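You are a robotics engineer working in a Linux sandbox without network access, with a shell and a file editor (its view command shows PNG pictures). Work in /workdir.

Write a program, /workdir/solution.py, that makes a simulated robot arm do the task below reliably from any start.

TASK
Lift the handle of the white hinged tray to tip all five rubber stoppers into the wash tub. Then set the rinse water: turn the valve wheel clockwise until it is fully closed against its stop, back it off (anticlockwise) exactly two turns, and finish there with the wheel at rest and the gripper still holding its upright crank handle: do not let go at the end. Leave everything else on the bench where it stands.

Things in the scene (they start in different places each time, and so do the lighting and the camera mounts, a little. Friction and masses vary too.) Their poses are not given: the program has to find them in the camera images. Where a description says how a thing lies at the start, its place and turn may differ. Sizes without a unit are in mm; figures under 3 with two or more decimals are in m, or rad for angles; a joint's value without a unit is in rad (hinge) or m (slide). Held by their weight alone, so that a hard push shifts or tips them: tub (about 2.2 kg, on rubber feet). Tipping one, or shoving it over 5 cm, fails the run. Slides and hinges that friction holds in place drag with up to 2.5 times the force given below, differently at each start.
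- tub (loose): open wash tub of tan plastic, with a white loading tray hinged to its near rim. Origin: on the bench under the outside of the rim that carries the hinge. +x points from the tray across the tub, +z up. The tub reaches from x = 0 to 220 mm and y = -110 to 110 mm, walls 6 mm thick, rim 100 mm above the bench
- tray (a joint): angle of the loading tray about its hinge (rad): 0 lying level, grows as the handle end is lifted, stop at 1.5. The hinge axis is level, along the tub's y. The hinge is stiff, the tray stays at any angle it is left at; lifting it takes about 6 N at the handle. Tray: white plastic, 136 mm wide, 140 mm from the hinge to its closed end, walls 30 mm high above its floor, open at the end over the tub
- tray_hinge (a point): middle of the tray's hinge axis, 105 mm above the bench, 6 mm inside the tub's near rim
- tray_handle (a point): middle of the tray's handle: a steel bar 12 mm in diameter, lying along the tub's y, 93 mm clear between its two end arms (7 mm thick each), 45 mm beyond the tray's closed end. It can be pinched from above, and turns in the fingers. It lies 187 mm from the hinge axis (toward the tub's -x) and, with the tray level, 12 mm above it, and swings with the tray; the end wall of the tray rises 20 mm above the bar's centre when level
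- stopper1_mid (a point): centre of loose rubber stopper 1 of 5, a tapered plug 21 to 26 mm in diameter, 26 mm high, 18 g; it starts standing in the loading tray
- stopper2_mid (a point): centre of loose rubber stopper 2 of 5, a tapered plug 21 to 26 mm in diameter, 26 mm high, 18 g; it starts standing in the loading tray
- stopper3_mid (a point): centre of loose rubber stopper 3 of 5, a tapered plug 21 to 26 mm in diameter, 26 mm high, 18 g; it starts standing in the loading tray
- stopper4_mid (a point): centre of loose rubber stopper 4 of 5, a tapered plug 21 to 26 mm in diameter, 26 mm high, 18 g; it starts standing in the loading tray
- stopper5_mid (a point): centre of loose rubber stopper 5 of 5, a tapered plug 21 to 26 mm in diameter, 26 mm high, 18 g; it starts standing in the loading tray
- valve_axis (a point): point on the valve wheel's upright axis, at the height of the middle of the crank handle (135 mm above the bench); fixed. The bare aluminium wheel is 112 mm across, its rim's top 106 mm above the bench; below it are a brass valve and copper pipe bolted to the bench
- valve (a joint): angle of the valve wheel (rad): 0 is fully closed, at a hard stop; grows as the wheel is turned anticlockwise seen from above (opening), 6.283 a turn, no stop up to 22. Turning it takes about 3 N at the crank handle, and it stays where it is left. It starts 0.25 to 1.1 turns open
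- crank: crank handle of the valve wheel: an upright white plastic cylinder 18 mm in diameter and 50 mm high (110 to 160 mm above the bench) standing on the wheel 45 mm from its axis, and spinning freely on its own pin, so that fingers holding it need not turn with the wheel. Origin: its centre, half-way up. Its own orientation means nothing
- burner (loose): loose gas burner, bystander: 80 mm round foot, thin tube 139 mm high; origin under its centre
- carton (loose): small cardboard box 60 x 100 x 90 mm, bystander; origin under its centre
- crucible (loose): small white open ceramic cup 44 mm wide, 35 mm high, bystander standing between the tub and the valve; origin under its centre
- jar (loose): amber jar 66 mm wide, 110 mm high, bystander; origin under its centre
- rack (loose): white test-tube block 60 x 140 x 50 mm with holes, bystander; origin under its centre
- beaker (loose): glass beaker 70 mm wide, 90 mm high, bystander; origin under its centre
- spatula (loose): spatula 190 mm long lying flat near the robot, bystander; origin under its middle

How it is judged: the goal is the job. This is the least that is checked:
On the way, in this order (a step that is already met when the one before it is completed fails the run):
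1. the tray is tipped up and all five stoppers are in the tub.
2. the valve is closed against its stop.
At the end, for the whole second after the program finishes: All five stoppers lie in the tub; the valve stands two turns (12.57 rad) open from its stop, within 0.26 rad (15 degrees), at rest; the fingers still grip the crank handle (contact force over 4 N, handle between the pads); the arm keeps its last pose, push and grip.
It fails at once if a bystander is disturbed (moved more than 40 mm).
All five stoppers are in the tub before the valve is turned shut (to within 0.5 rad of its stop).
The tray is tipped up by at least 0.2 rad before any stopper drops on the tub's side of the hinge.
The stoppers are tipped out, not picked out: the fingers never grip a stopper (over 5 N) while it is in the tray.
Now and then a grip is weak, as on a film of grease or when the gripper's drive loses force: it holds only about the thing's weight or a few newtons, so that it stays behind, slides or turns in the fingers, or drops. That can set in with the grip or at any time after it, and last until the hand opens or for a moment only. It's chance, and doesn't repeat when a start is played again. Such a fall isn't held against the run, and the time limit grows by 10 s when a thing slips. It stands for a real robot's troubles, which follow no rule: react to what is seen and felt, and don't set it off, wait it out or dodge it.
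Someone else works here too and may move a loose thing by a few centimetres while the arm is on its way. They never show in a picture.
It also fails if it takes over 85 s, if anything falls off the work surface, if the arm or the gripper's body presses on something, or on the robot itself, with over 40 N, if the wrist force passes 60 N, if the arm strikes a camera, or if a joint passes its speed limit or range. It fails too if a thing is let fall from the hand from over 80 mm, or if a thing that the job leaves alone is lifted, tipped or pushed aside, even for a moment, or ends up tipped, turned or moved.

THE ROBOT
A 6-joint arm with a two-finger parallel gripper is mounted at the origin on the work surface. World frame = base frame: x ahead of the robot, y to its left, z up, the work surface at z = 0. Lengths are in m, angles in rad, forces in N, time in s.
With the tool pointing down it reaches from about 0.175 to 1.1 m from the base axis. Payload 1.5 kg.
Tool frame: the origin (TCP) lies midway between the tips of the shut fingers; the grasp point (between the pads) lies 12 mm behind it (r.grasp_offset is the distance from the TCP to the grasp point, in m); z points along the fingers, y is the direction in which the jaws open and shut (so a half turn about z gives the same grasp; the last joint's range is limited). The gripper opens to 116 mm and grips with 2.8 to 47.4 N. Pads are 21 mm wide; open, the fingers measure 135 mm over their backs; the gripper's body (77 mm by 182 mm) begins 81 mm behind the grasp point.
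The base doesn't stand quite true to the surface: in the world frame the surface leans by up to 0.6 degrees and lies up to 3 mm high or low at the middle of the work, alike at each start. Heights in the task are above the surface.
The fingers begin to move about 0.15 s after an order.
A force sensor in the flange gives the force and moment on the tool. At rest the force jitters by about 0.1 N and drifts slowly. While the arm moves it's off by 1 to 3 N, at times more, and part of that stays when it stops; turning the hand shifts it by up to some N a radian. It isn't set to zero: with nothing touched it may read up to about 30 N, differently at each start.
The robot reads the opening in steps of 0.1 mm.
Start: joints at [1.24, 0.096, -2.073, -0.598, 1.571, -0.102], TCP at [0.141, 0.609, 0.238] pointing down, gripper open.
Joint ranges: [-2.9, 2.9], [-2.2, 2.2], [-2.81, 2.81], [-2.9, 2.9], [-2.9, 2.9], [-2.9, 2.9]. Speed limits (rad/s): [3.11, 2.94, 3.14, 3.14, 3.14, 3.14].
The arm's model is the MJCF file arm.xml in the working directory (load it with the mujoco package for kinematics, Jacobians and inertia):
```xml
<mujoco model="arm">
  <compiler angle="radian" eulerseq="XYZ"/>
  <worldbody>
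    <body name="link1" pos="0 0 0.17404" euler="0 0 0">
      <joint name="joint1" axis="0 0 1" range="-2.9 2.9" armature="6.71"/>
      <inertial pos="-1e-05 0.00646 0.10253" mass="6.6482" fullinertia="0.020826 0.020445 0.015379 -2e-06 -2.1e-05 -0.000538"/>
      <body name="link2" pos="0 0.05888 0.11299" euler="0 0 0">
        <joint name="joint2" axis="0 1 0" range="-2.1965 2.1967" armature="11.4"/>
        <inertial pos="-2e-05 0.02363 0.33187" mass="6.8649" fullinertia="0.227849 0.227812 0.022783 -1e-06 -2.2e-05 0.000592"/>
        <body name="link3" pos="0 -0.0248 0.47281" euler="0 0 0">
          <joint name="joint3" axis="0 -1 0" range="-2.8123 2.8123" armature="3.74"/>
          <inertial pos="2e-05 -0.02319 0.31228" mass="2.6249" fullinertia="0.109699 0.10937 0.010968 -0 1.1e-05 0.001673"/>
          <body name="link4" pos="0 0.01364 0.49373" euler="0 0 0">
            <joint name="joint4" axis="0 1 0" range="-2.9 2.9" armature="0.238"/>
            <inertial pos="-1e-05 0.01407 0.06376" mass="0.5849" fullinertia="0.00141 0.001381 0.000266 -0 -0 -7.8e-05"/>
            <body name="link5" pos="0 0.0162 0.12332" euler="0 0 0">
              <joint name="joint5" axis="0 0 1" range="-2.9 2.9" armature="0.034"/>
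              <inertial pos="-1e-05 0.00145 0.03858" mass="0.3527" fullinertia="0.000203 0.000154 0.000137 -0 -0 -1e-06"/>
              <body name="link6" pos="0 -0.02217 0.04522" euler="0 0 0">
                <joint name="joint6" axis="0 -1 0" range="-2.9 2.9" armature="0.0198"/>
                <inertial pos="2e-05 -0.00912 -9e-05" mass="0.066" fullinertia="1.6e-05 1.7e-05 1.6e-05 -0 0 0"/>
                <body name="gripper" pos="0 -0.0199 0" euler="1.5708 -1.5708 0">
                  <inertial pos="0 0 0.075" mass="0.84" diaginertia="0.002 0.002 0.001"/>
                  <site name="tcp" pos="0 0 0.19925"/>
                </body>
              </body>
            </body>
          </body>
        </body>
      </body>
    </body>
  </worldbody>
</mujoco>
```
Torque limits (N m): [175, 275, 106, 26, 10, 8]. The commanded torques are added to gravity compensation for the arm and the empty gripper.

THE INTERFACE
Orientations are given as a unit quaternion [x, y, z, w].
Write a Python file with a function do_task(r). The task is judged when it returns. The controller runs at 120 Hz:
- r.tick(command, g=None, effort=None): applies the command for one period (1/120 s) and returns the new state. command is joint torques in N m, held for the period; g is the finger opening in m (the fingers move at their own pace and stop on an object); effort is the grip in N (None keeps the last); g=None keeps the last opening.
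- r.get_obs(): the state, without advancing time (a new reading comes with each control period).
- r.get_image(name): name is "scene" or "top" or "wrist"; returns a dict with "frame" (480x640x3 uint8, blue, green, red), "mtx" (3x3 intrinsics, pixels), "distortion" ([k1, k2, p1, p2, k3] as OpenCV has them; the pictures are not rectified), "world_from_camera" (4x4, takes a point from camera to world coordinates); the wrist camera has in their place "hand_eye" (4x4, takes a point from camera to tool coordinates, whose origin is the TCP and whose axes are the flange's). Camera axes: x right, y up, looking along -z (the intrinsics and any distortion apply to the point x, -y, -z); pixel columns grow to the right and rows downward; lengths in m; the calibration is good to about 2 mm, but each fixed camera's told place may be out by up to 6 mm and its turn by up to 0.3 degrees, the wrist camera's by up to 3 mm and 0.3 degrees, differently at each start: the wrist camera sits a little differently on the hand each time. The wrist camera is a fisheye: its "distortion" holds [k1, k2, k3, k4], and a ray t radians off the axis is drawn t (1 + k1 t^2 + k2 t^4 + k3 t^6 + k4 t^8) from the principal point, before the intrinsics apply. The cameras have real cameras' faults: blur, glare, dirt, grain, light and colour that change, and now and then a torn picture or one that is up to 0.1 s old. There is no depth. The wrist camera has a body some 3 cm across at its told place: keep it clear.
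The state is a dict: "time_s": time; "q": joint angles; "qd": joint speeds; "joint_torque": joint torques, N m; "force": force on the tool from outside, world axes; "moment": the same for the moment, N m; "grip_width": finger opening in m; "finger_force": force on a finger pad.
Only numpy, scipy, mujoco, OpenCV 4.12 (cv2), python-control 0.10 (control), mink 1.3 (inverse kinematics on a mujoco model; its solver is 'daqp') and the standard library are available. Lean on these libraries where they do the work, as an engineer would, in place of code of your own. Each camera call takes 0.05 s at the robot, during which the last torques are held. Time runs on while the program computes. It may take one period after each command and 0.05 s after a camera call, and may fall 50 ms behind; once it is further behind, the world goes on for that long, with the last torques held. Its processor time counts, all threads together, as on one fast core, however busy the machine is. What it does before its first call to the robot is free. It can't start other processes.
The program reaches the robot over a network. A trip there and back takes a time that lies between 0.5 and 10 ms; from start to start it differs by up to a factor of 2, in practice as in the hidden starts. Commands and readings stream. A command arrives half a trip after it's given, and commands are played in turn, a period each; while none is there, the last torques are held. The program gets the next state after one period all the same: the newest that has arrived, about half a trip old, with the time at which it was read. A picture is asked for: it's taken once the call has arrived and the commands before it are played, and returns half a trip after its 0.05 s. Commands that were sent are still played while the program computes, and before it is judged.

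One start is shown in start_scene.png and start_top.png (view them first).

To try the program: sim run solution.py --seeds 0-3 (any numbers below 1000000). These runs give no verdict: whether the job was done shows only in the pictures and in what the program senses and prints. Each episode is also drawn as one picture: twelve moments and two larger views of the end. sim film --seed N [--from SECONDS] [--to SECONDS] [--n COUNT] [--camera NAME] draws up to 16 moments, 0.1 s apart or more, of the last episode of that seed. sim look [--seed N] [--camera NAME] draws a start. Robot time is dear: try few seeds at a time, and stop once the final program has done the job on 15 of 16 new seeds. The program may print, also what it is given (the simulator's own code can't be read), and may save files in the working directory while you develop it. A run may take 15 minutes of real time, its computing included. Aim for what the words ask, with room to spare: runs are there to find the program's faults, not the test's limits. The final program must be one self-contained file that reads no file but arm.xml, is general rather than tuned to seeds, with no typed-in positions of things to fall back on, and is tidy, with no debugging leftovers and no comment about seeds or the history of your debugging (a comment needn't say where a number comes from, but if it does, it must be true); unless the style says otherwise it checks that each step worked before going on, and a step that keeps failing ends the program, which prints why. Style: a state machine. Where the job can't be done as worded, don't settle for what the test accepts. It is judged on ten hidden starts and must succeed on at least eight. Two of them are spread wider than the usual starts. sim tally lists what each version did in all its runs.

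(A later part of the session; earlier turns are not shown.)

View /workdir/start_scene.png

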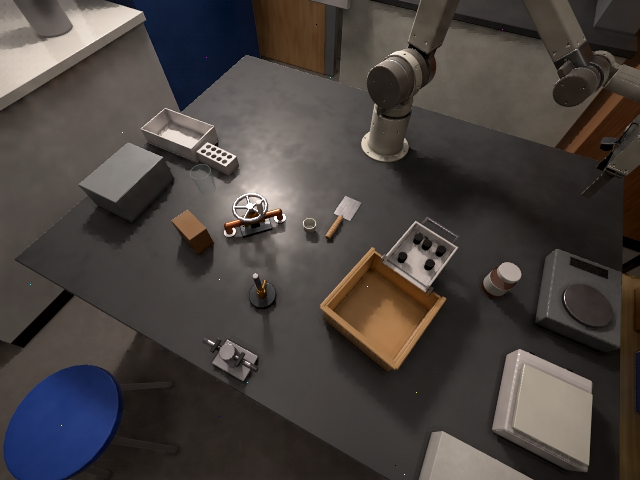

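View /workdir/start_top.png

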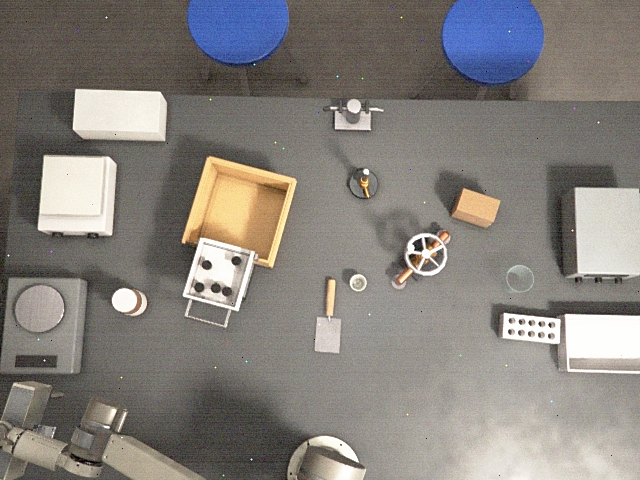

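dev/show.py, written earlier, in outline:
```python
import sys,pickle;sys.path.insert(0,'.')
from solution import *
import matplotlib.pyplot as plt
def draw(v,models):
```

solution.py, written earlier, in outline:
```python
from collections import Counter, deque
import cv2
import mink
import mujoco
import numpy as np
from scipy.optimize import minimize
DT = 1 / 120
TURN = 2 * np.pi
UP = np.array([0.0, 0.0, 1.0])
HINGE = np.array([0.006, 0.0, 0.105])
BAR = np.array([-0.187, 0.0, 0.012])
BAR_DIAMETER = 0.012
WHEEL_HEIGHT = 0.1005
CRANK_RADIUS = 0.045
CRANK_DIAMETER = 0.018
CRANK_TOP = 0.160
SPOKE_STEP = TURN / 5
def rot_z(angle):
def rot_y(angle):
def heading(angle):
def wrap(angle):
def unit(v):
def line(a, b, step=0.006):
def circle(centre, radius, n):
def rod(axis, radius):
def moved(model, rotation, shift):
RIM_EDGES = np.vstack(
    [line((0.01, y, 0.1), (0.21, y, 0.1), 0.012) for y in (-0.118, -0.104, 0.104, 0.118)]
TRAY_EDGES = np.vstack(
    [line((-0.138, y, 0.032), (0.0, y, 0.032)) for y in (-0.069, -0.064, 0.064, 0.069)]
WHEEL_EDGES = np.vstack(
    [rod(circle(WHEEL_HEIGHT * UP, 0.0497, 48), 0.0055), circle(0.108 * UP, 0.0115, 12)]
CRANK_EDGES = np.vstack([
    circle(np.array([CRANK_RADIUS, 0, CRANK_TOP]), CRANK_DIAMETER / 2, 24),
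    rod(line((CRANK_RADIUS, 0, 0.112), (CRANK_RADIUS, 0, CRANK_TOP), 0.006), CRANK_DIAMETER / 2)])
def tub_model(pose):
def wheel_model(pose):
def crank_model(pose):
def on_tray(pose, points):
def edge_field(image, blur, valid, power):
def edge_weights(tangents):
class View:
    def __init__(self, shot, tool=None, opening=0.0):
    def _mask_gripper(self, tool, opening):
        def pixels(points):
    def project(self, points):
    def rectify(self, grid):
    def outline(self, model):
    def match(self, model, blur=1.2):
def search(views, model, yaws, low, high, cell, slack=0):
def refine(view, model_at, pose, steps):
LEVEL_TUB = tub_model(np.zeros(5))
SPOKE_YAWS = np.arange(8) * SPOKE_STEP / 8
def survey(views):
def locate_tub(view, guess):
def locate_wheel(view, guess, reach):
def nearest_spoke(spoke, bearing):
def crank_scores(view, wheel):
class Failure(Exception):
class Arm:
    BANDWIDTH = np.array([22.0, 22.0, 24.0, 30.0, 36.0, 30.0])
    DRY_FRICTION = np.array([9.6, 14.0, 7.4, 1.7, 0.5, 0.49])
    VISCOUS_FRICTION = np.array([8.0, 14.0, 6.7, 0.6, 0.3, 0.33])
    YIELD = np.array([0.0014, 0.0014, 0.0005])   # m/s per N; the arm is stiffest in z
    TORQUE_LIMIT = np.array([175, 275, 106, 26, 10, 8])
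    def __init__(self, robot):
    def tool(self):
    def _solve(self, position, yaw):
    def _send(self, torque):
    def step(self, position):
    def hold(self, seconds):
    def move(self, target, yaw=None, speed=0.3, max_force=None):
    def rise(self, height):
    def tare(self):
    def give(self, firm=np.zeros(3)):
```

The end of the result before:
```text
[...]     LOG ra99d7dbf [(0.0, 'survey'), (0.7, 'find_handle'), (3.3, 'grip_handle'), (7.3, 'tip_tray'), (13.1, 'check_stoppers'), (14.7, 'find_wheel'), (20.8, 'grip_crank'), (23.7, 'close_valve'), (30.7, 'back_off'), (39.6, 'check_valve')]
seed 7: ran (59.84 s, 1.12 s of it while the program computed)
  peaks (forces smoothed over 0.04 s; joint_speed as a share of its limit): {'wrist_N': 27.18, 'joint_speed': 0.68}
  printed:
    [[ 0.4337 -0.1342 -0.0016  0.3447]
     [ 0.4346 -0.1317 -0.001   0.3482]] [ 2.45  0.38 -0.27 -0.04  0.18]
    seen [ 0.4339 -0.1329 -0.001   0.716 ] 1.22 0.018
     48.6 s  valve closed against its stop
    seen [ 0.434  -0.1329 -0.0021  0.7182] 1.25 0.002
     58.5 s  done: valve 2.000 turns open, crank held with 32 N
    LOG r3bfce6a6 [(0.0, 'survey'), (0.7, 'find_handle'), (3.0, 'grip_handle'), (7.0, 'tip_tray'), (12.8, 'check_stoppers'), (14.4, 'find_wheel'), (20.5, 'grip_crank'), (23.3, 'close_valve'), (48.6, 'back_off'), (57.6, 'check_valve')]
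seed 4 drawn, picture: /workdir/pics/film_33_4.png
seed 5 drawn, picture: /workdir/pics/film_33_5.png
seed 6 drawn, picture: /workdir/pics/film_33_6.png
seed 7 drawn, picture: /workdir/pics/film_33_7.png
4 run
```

```bash
cd /workdir; python dev/show.py r3bfce6a6; cp pics/p.png pics/p1.png; python dev/show.py r3bfce6a6 26 32 >/dev/null; cp pics/p.png pics/p2.png; python dev/show.py r86cfc59f
```

View /workdir/pics/p1.png

View /workdir/pics/p.png

View /workdir/pics/w.png

```text
3.0 find_handle [ 0.5829  0.3245  0.     -0.1384  0.    ] 1.58 [0.4037 0.3495 0.117 ]
4.15 grip_handle [ 0.5849  0.3258  0.     -0.1295  0.    ] 0.77 [0.4054 0.3492 0.117 ]
5.8417 grip_handle [ 0.5805  0.3265  0.     -0.1266  0.    ] 0.52 [0.401  0.3494 0.117 ]
14.3917 check_stoppers [ 0.5863  0.3242  0.     -0.1405  1.2518] 1.33 [0.5455 0.33   0.2863]
17.1667 find_wheel [ 0.4337 -0.1341 -0.0007  0.346 ] 1.8 [ 1.62  0.45 -0.36 -0.1  -0.15]
20.4583 find_wheel [ 0.4346 -0.1317 -0.0009  0.3495] 1.69 [ 0.85 -0.11  0.07  0.06  0.34]
48.6083 close_valve [ 0.4339 -0.1329 -0.001   0.716 ] 1.22 [ 0.15 -0.24 -0.03 -0.46  0.37]
58.3417 check_valve [ 0.434  -0.1329 -0.0021  0.7182] 1.25 [ 0.19 -0.23 -0.04 -0.43  0.33]
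3.6917 find_handle [ 0.6014  0.0713  0.     -0.1151  0.    ] 0.88 [0.4216 0.0921 0.117 ]
4.875 grip_handle [ 0.6009  0.0714  0.     -0.1067  0.    ] 0.58 [0.421  0.0907 0.117 ]
6.5333 grip_handle [ 0.5934  0.0725  0.     -0.1028  0.    ] 0.36 [0.4133 0.0911 0.117 ]
15.0333 check_stoppers [ 0.606   0.0713  0.     -0.1079  1.2472] 0.98 [0.5641 0.0759 0.2861]
17.4917 find_wheel [ 0.4808 -0.2369  0.0013  1.1669] 1.65 [0.37 1.04 0.03 0.05 0.05]
20.7917 find_wheel [ 4.8030e-01 -2.3340e-01 -2.0000e-04  1.1746e+00] 1.44 [ 0.05  0.27 -0.01 -0.04  0.14]
27.2917 close_valve [ 4.795e-01 -2.330e-01 -3.000e-04  9.010e-02] 0.66 [ 0.11  0.   -0.    0.21  0.53]
37.025 check_valve [ 0.4788 -0.2335 -0.0005  0.1686] 0.85 [0.12 0.   0.   0.23 0.8 ]
38.15 check_valve [ 0.4787 -0.234   0.0008  0.1038] 0.76 [ 0.09 -0.09  0.    0.21  0.52]
```

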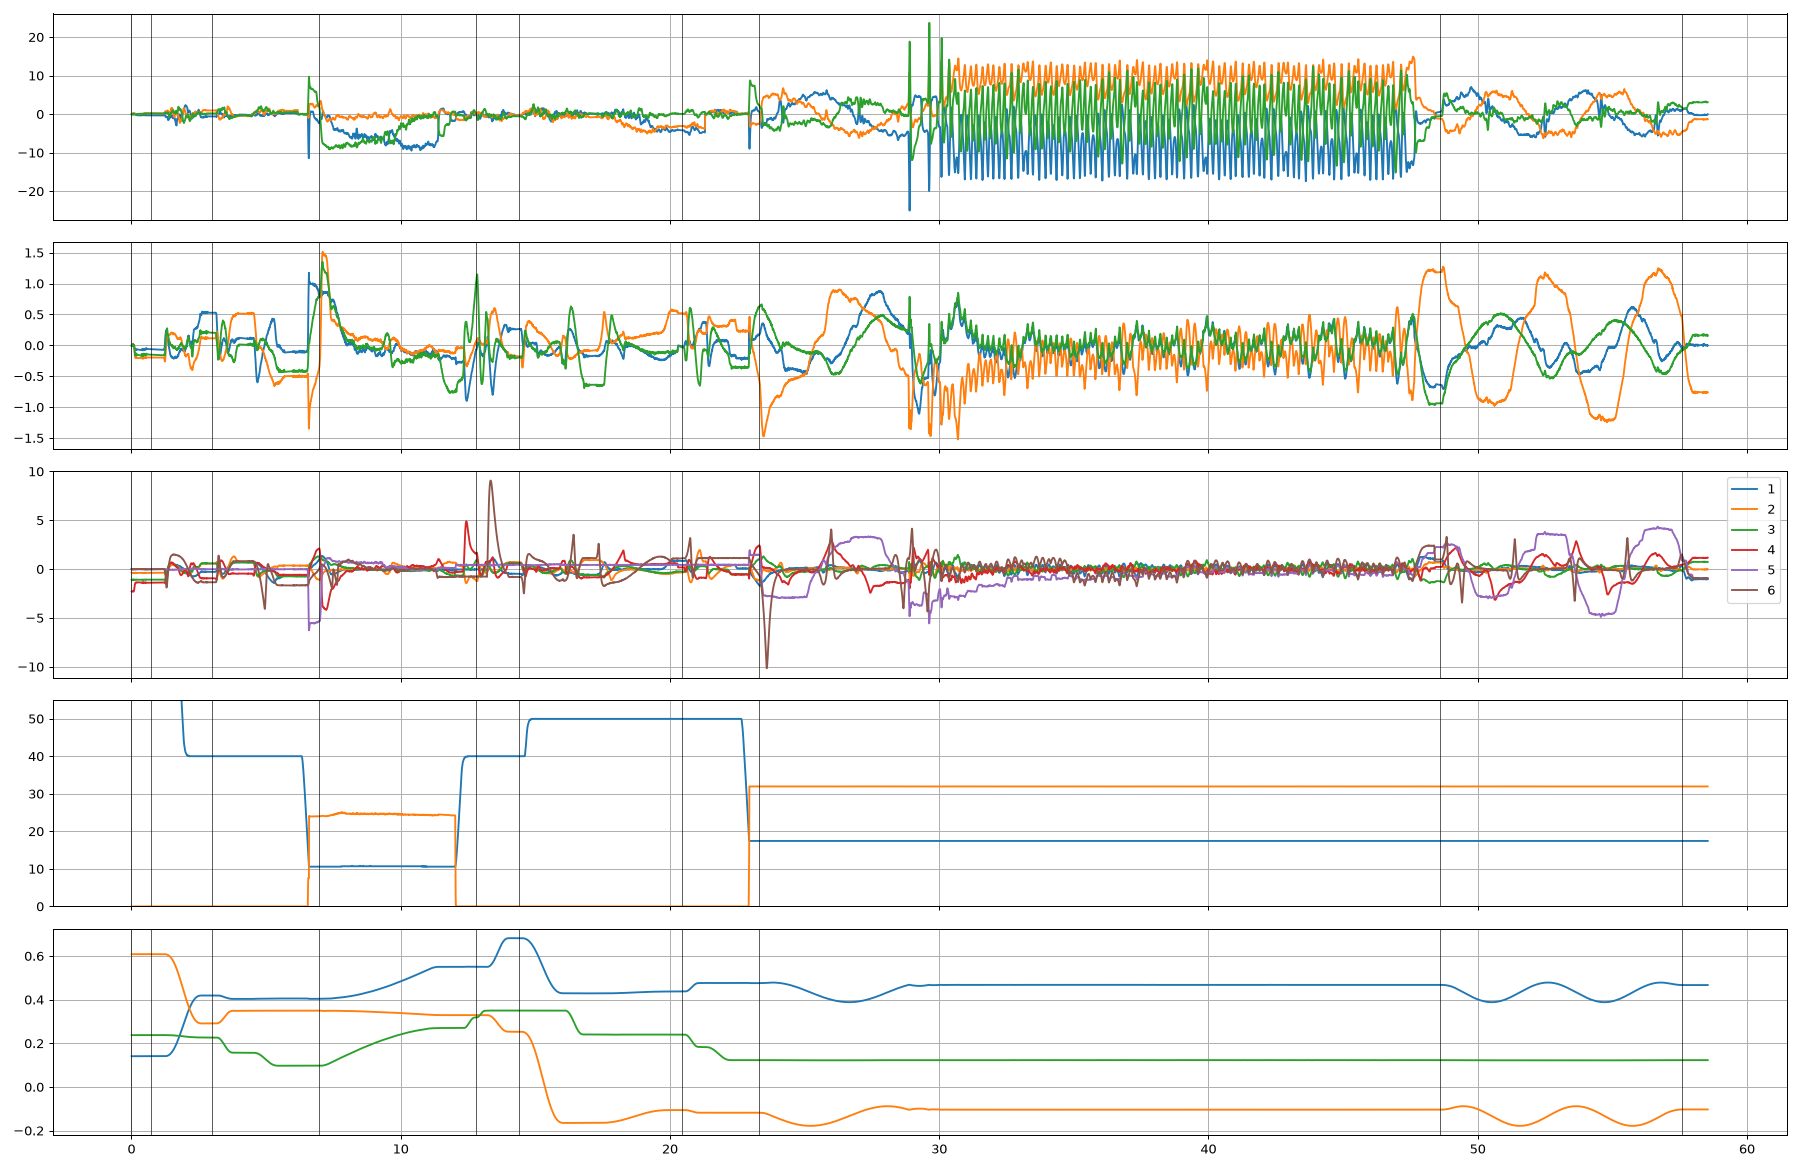

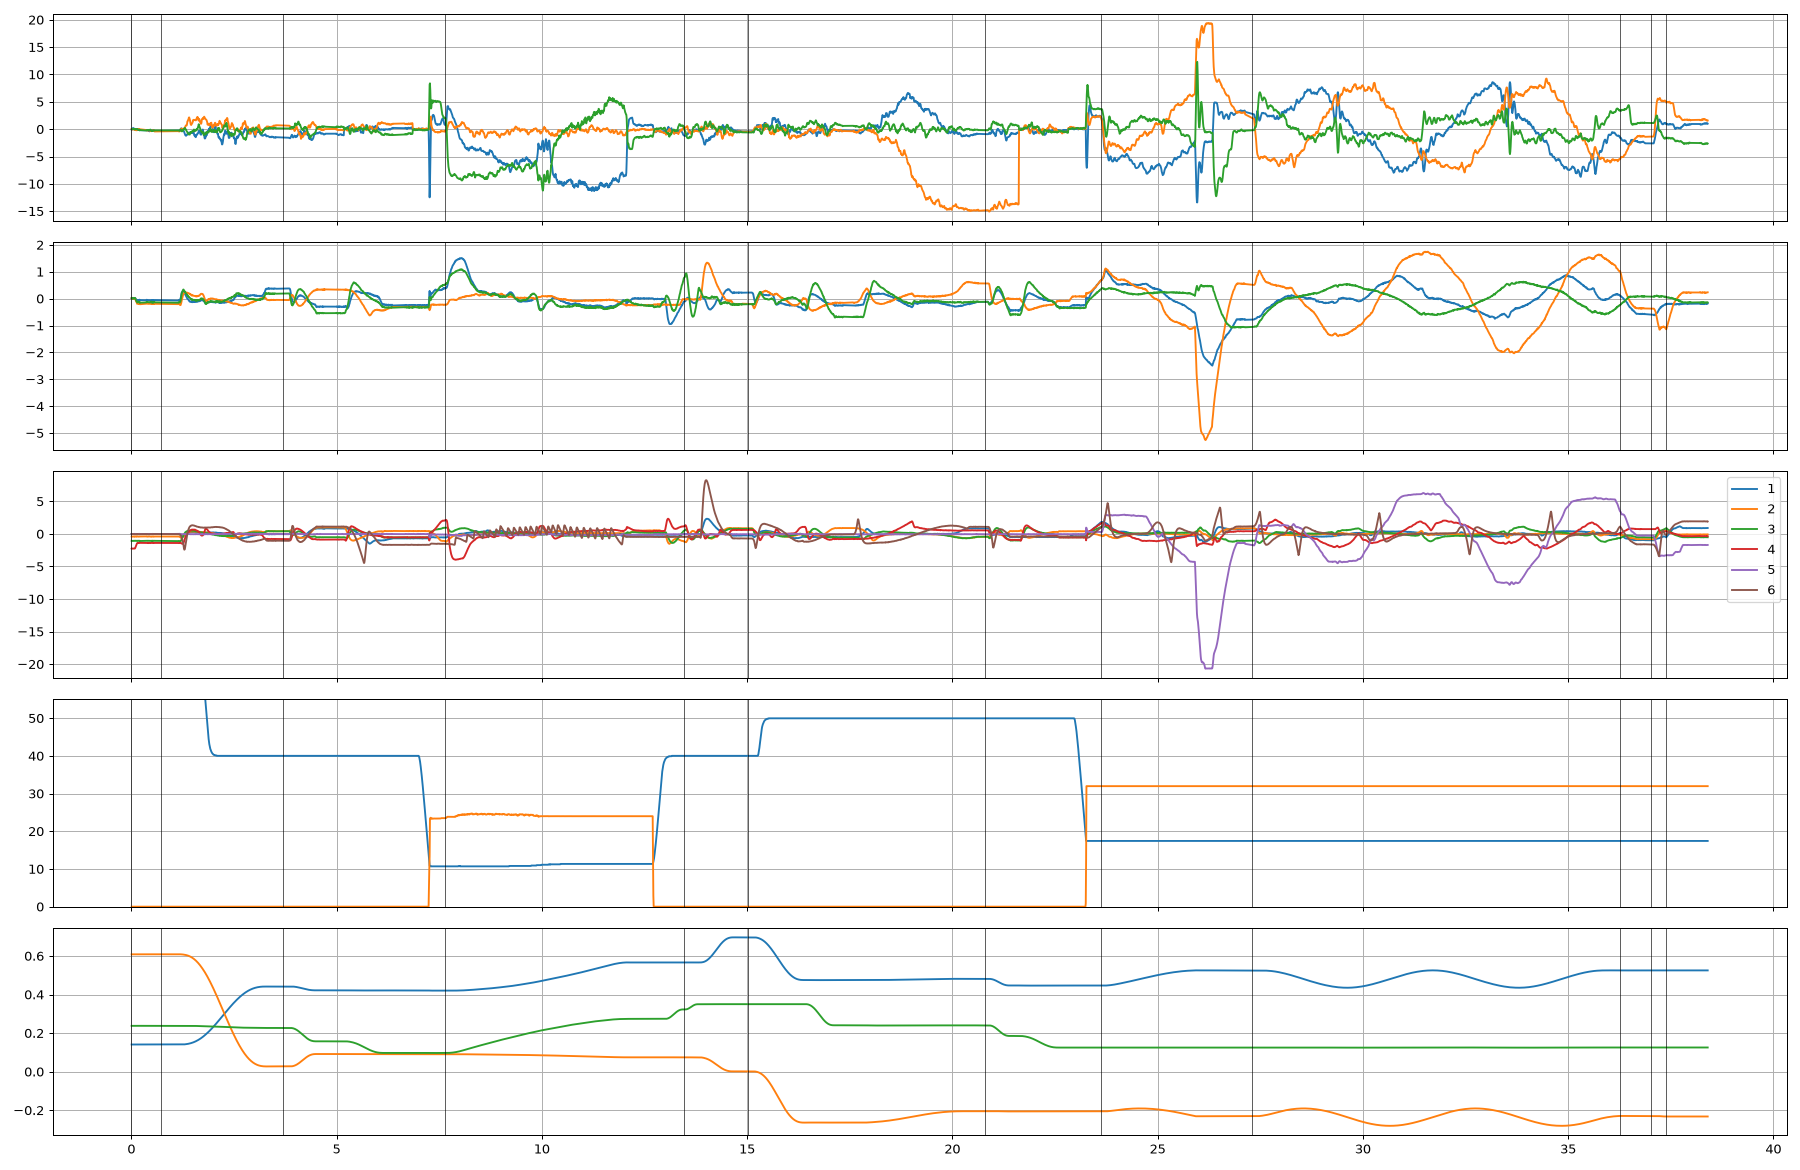

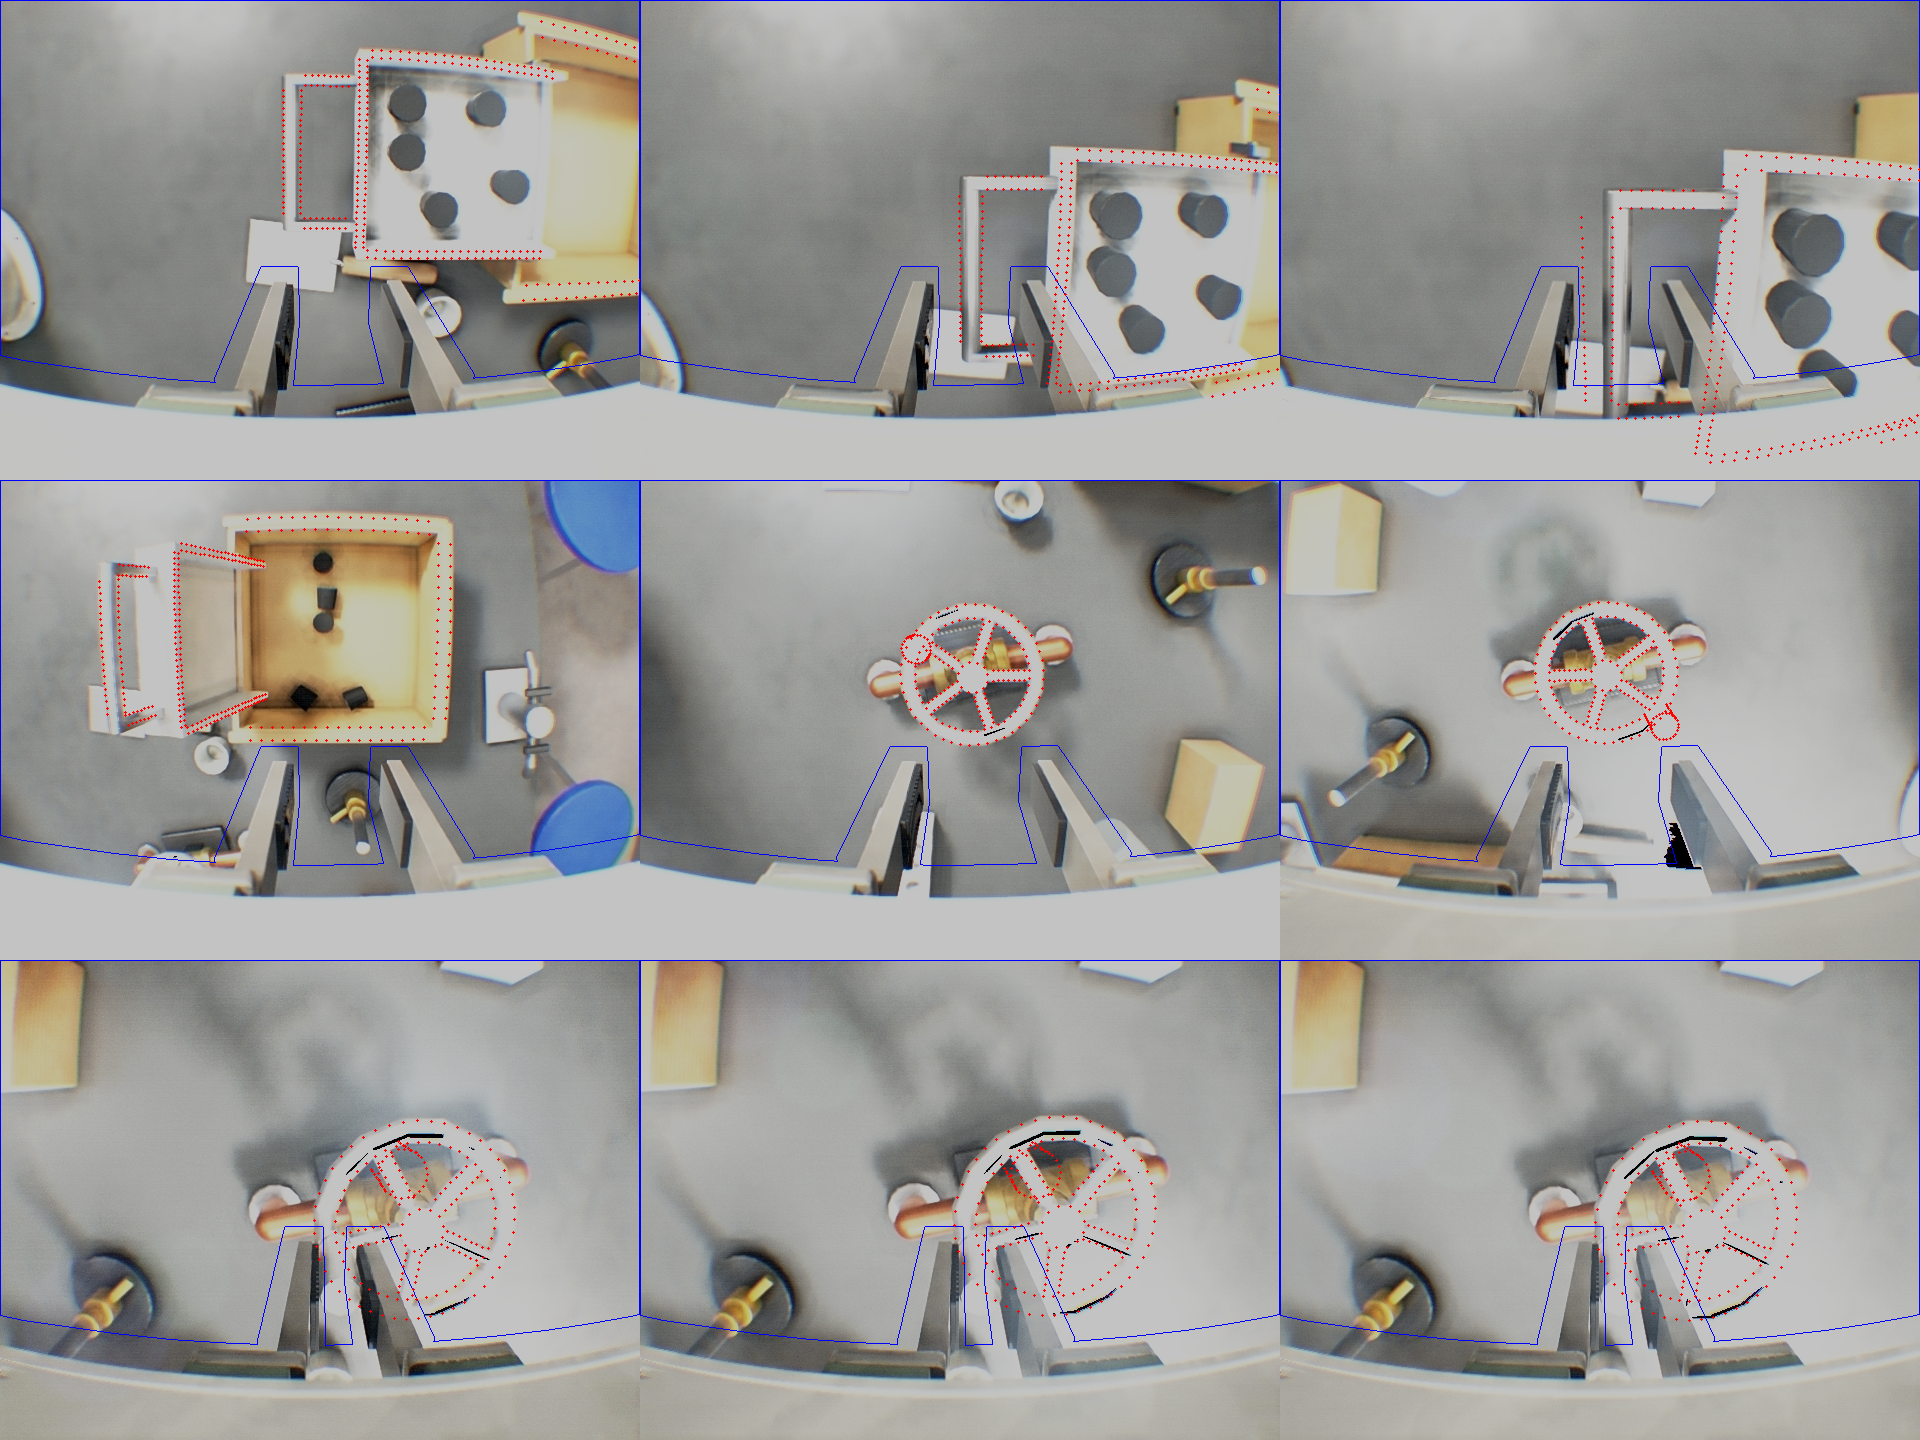

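```bash
cd /workdir; cat > dev/cal.py <<'E'
import sys,pickle,glob;sys.path.insert(0,'.');sys.path.insert(0,'dev')
import solution as S
from solution import *
from show import draw,tile
runs=[]
for f in sorted(glob.glob('data/r*.pk')):
    L,V,St=pickle.load(open(f,'rb'))
    vs=[d for d in V if d['state'] in('find_handle','grip_handle')][:3]+[d for d in V if d['state']=='check_stoppers']
    views=[View(d['shot'],d['tool'],d['opening']) for d in vs]
    runs.append([views,np.r_[vs[1]['tub'][:4],1.27,0]])
    k=(L[:,29]>10)&(L[:,0]<16)
    print(f,'tray force',np.median(np.linalg.norm(L[k,25:28],axis=1)).round(1),'w',np.percentile(L[k,28],[10,90]),'dt',np.unique(np.diff(L[:,0]).round(4))[:4])
names='yo yi xo xi zt zb ay ar ro ri rfo rfi rz'.split()
D=np.array([68,64,144,140,32,-2,50,3.5,118,104,228,214,96.])
def setm(D):
    yo,yi,xo,xi,zt,zb,ay,ar,ro,ri,rfo,rfi,rz=D/1000
    S.RIM_EDGES=np.vstack([line((.01,y,z),(.21,y,z),.012) for y,z in((-ro,rz),(-ri,.1),(ri,.1),(ro,rz))]+[line((x,-.1,z),(x,.1,z),.012) for x,z in((rfi,.1),(rfo,rz))])
    S.TRAY_EDGES=np.vstack([line((-.138,y,zt),(0,y,zt)) for y in(-yo,-yi,yi,yo)]+[line((-x,-.064,zt),(-x,.064,zt),.004) for x in(xo,xi)]
      +[line((-.138,y,zb),(-.01,y,zb)) for y in(-yo,yo)]+[line((-xo,-.064,zb),(-xo,.064,zb),.004)]
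      +[rod(line(BAR-(0,.045,0),BAR+(0,.045,0),.004),.006)]+[rod(line(BAR+(.007,y,0),BAR+(.04,y,0),.004),ar) for y in(-ay,ay)])
def sc(vs,p,b=1.2): return sum(v.match(S.tub_model(np.r_[p[:4],0]),b) for v in vs[:3])+vs[3].match(S.tub_model(np.r_[p[0]+p[5],p[1:5]]),b)
for it in range(4):
    setm(D)
    for r in runs:
        B=np.diag([.002,.002,.003,.01,.02,.002])
        for b in((2.5,1.2) if it<2 else (1.2,)):
            x=minimize(lambda d:-sc(r[0],r[1]+d@B,b),np.zeros(6),method='Nelder-Mead',options=dict(initial_simplex=np.vstack([np.zeros(6),np.eye(6)]),xatol=.02,fatol=.001));r[1]=r[1]+x.x@B
    for j in range(len(D)):
        c=D[j]+np.arange(-2,2.1,.25);v=[]
        for x in c:
            D[j]=x;setm(D);v.append(sum(sc(*r) for r in runs))
        D[j]=c[np.argmax(v)]
    print(dict(zip(names,D.tolist())),max(v))
setm(D)
for r in runs: print(r[1].round(4))
o=[]
for r in runs[:3]:
    for i in(0,2,3): o.append(draw(r[0][i],[S.tub_model(np.r_[r[1][0]+r[1][5],r[1][1:5]] if i==3 else np.r_[r[1][:4],0])]))
cv2.imwrite('pics/w.png',tile(o,3))
E
OPENBLAS_NUM_THREADS=1 python dev/cal.py
```

View /workdir/pics/w.png

```text
data/r3bfce6a6.pk tray force 8.7 w [0.010593 0.0107  ] dt [0.0083 0.0084 0.1583 0.1584]
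data/r46612d65.pk tray force 9.3 w [0.010593 0.011342] dt [0.0083 0.0084 0.1583 0.1584]
data/r48d32347.pk tray force 9.6 w [0.010593 0.0107  ] dt [0.0083 0.0084 0.1584 0.1667]
data/r7e7e3cc9.pk tray force 8.7 w [0.011342 0.011342] dt [0.0083 0.0084 0.1583 0.1584]
data/r86cfc59f.pk tray force 9.4 w [0.0107   0.011342] dt [0.0083 0.0084 0.1584 0.2083]
data/r93bf93c8.pk tray force 9.2 w [0.010593 0.0107  ] dt [0.0083 0.0084 0.1584 0.2083]
data/ra99d7dbf.pk tray force 8.5 w [0.010486 0.0107  ] dt [0.0083 0.0084 0.1583 0.1584]
data/re88d9166.pk tray force 8.9 w [0.010593 0.011342] dt [0.0083 0.0084 0.1583 0.1584]
{'yo': 68.25, 'yi': 63.0, 'xo': 144.25, 'xi': 139.5, 'zt': 31.5, 'zb': -2.0, 'ay': 50.25, 'ar': 3.0, 'ro': 120.0, 'ri': 103.5, 'rfo': 229.75, 'rfi': 213.0, 'rz': 98.0} 31.197786047367913
{'yo': 68.25, 'yi': 63.0, 'xo': 144.25, 'xi': 139.5, 'zt': 31.25, 'zb': -2.0, 'ay': 50.25, 'ar': 3.0, 'ro': 120.5, 'ri': 103.75, 'rfo': 230.0, 'rfi': 213.25, 'rz': 98.0} 31.596966246263587
{'yo': 68.25, 'yi': 63.0, 'xo': 144.25, 'xi': 139.25, 'zt': 31.0, 'zb': -2.25, 'ay': 50.25, 'ar': 3.0, 'ro': 120.5, 'ri': 103.75, 'rfo': 230.0, 'rfi': 213.5, 'rz': 98.0} 31.64149306272904
{'yo': 68.25, 'yi': 63.0, 'xo': 144.25, 'xi': 139.25, 'zt': 31.0, 'zb': -2.25, 'ay': 50.25, 'ar': 3.0, 'ro': 120.5, 'ri': 103.75, 'rfo': 230.25, 'rfi': 213.75, 'rz': 97.75} 31.666401035346492
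[ 5.8370e-01  3.2570e-01  7.7000e-03 -1.3670e-01  1.2956e+00  7.0000e-04]
[ 0.6142  0.2777  0.0049 -0.1056  1.256   0.0015]
[ 0.6128  0.1843  0.0035 -0.2025  1.2289  0.0101]
[ 6.4030e-01  2.0450e-01  8.2000e-03  3.7400e-02  1.2709e+00 -1.0000e-04]
[ 0.6012  0.0724  0.0092 -0.1067  1.3005  0.002 ]
[0.6206 0.3373 0.0072 0.2297 1.3137 0.006 ]
[ 0.6368  0.2527  0.0096 -0.0605  1.2929  0.0029]
[ 0.5613  0.3006  0.0043 -0.1896  1.3546 -0.0056]
```

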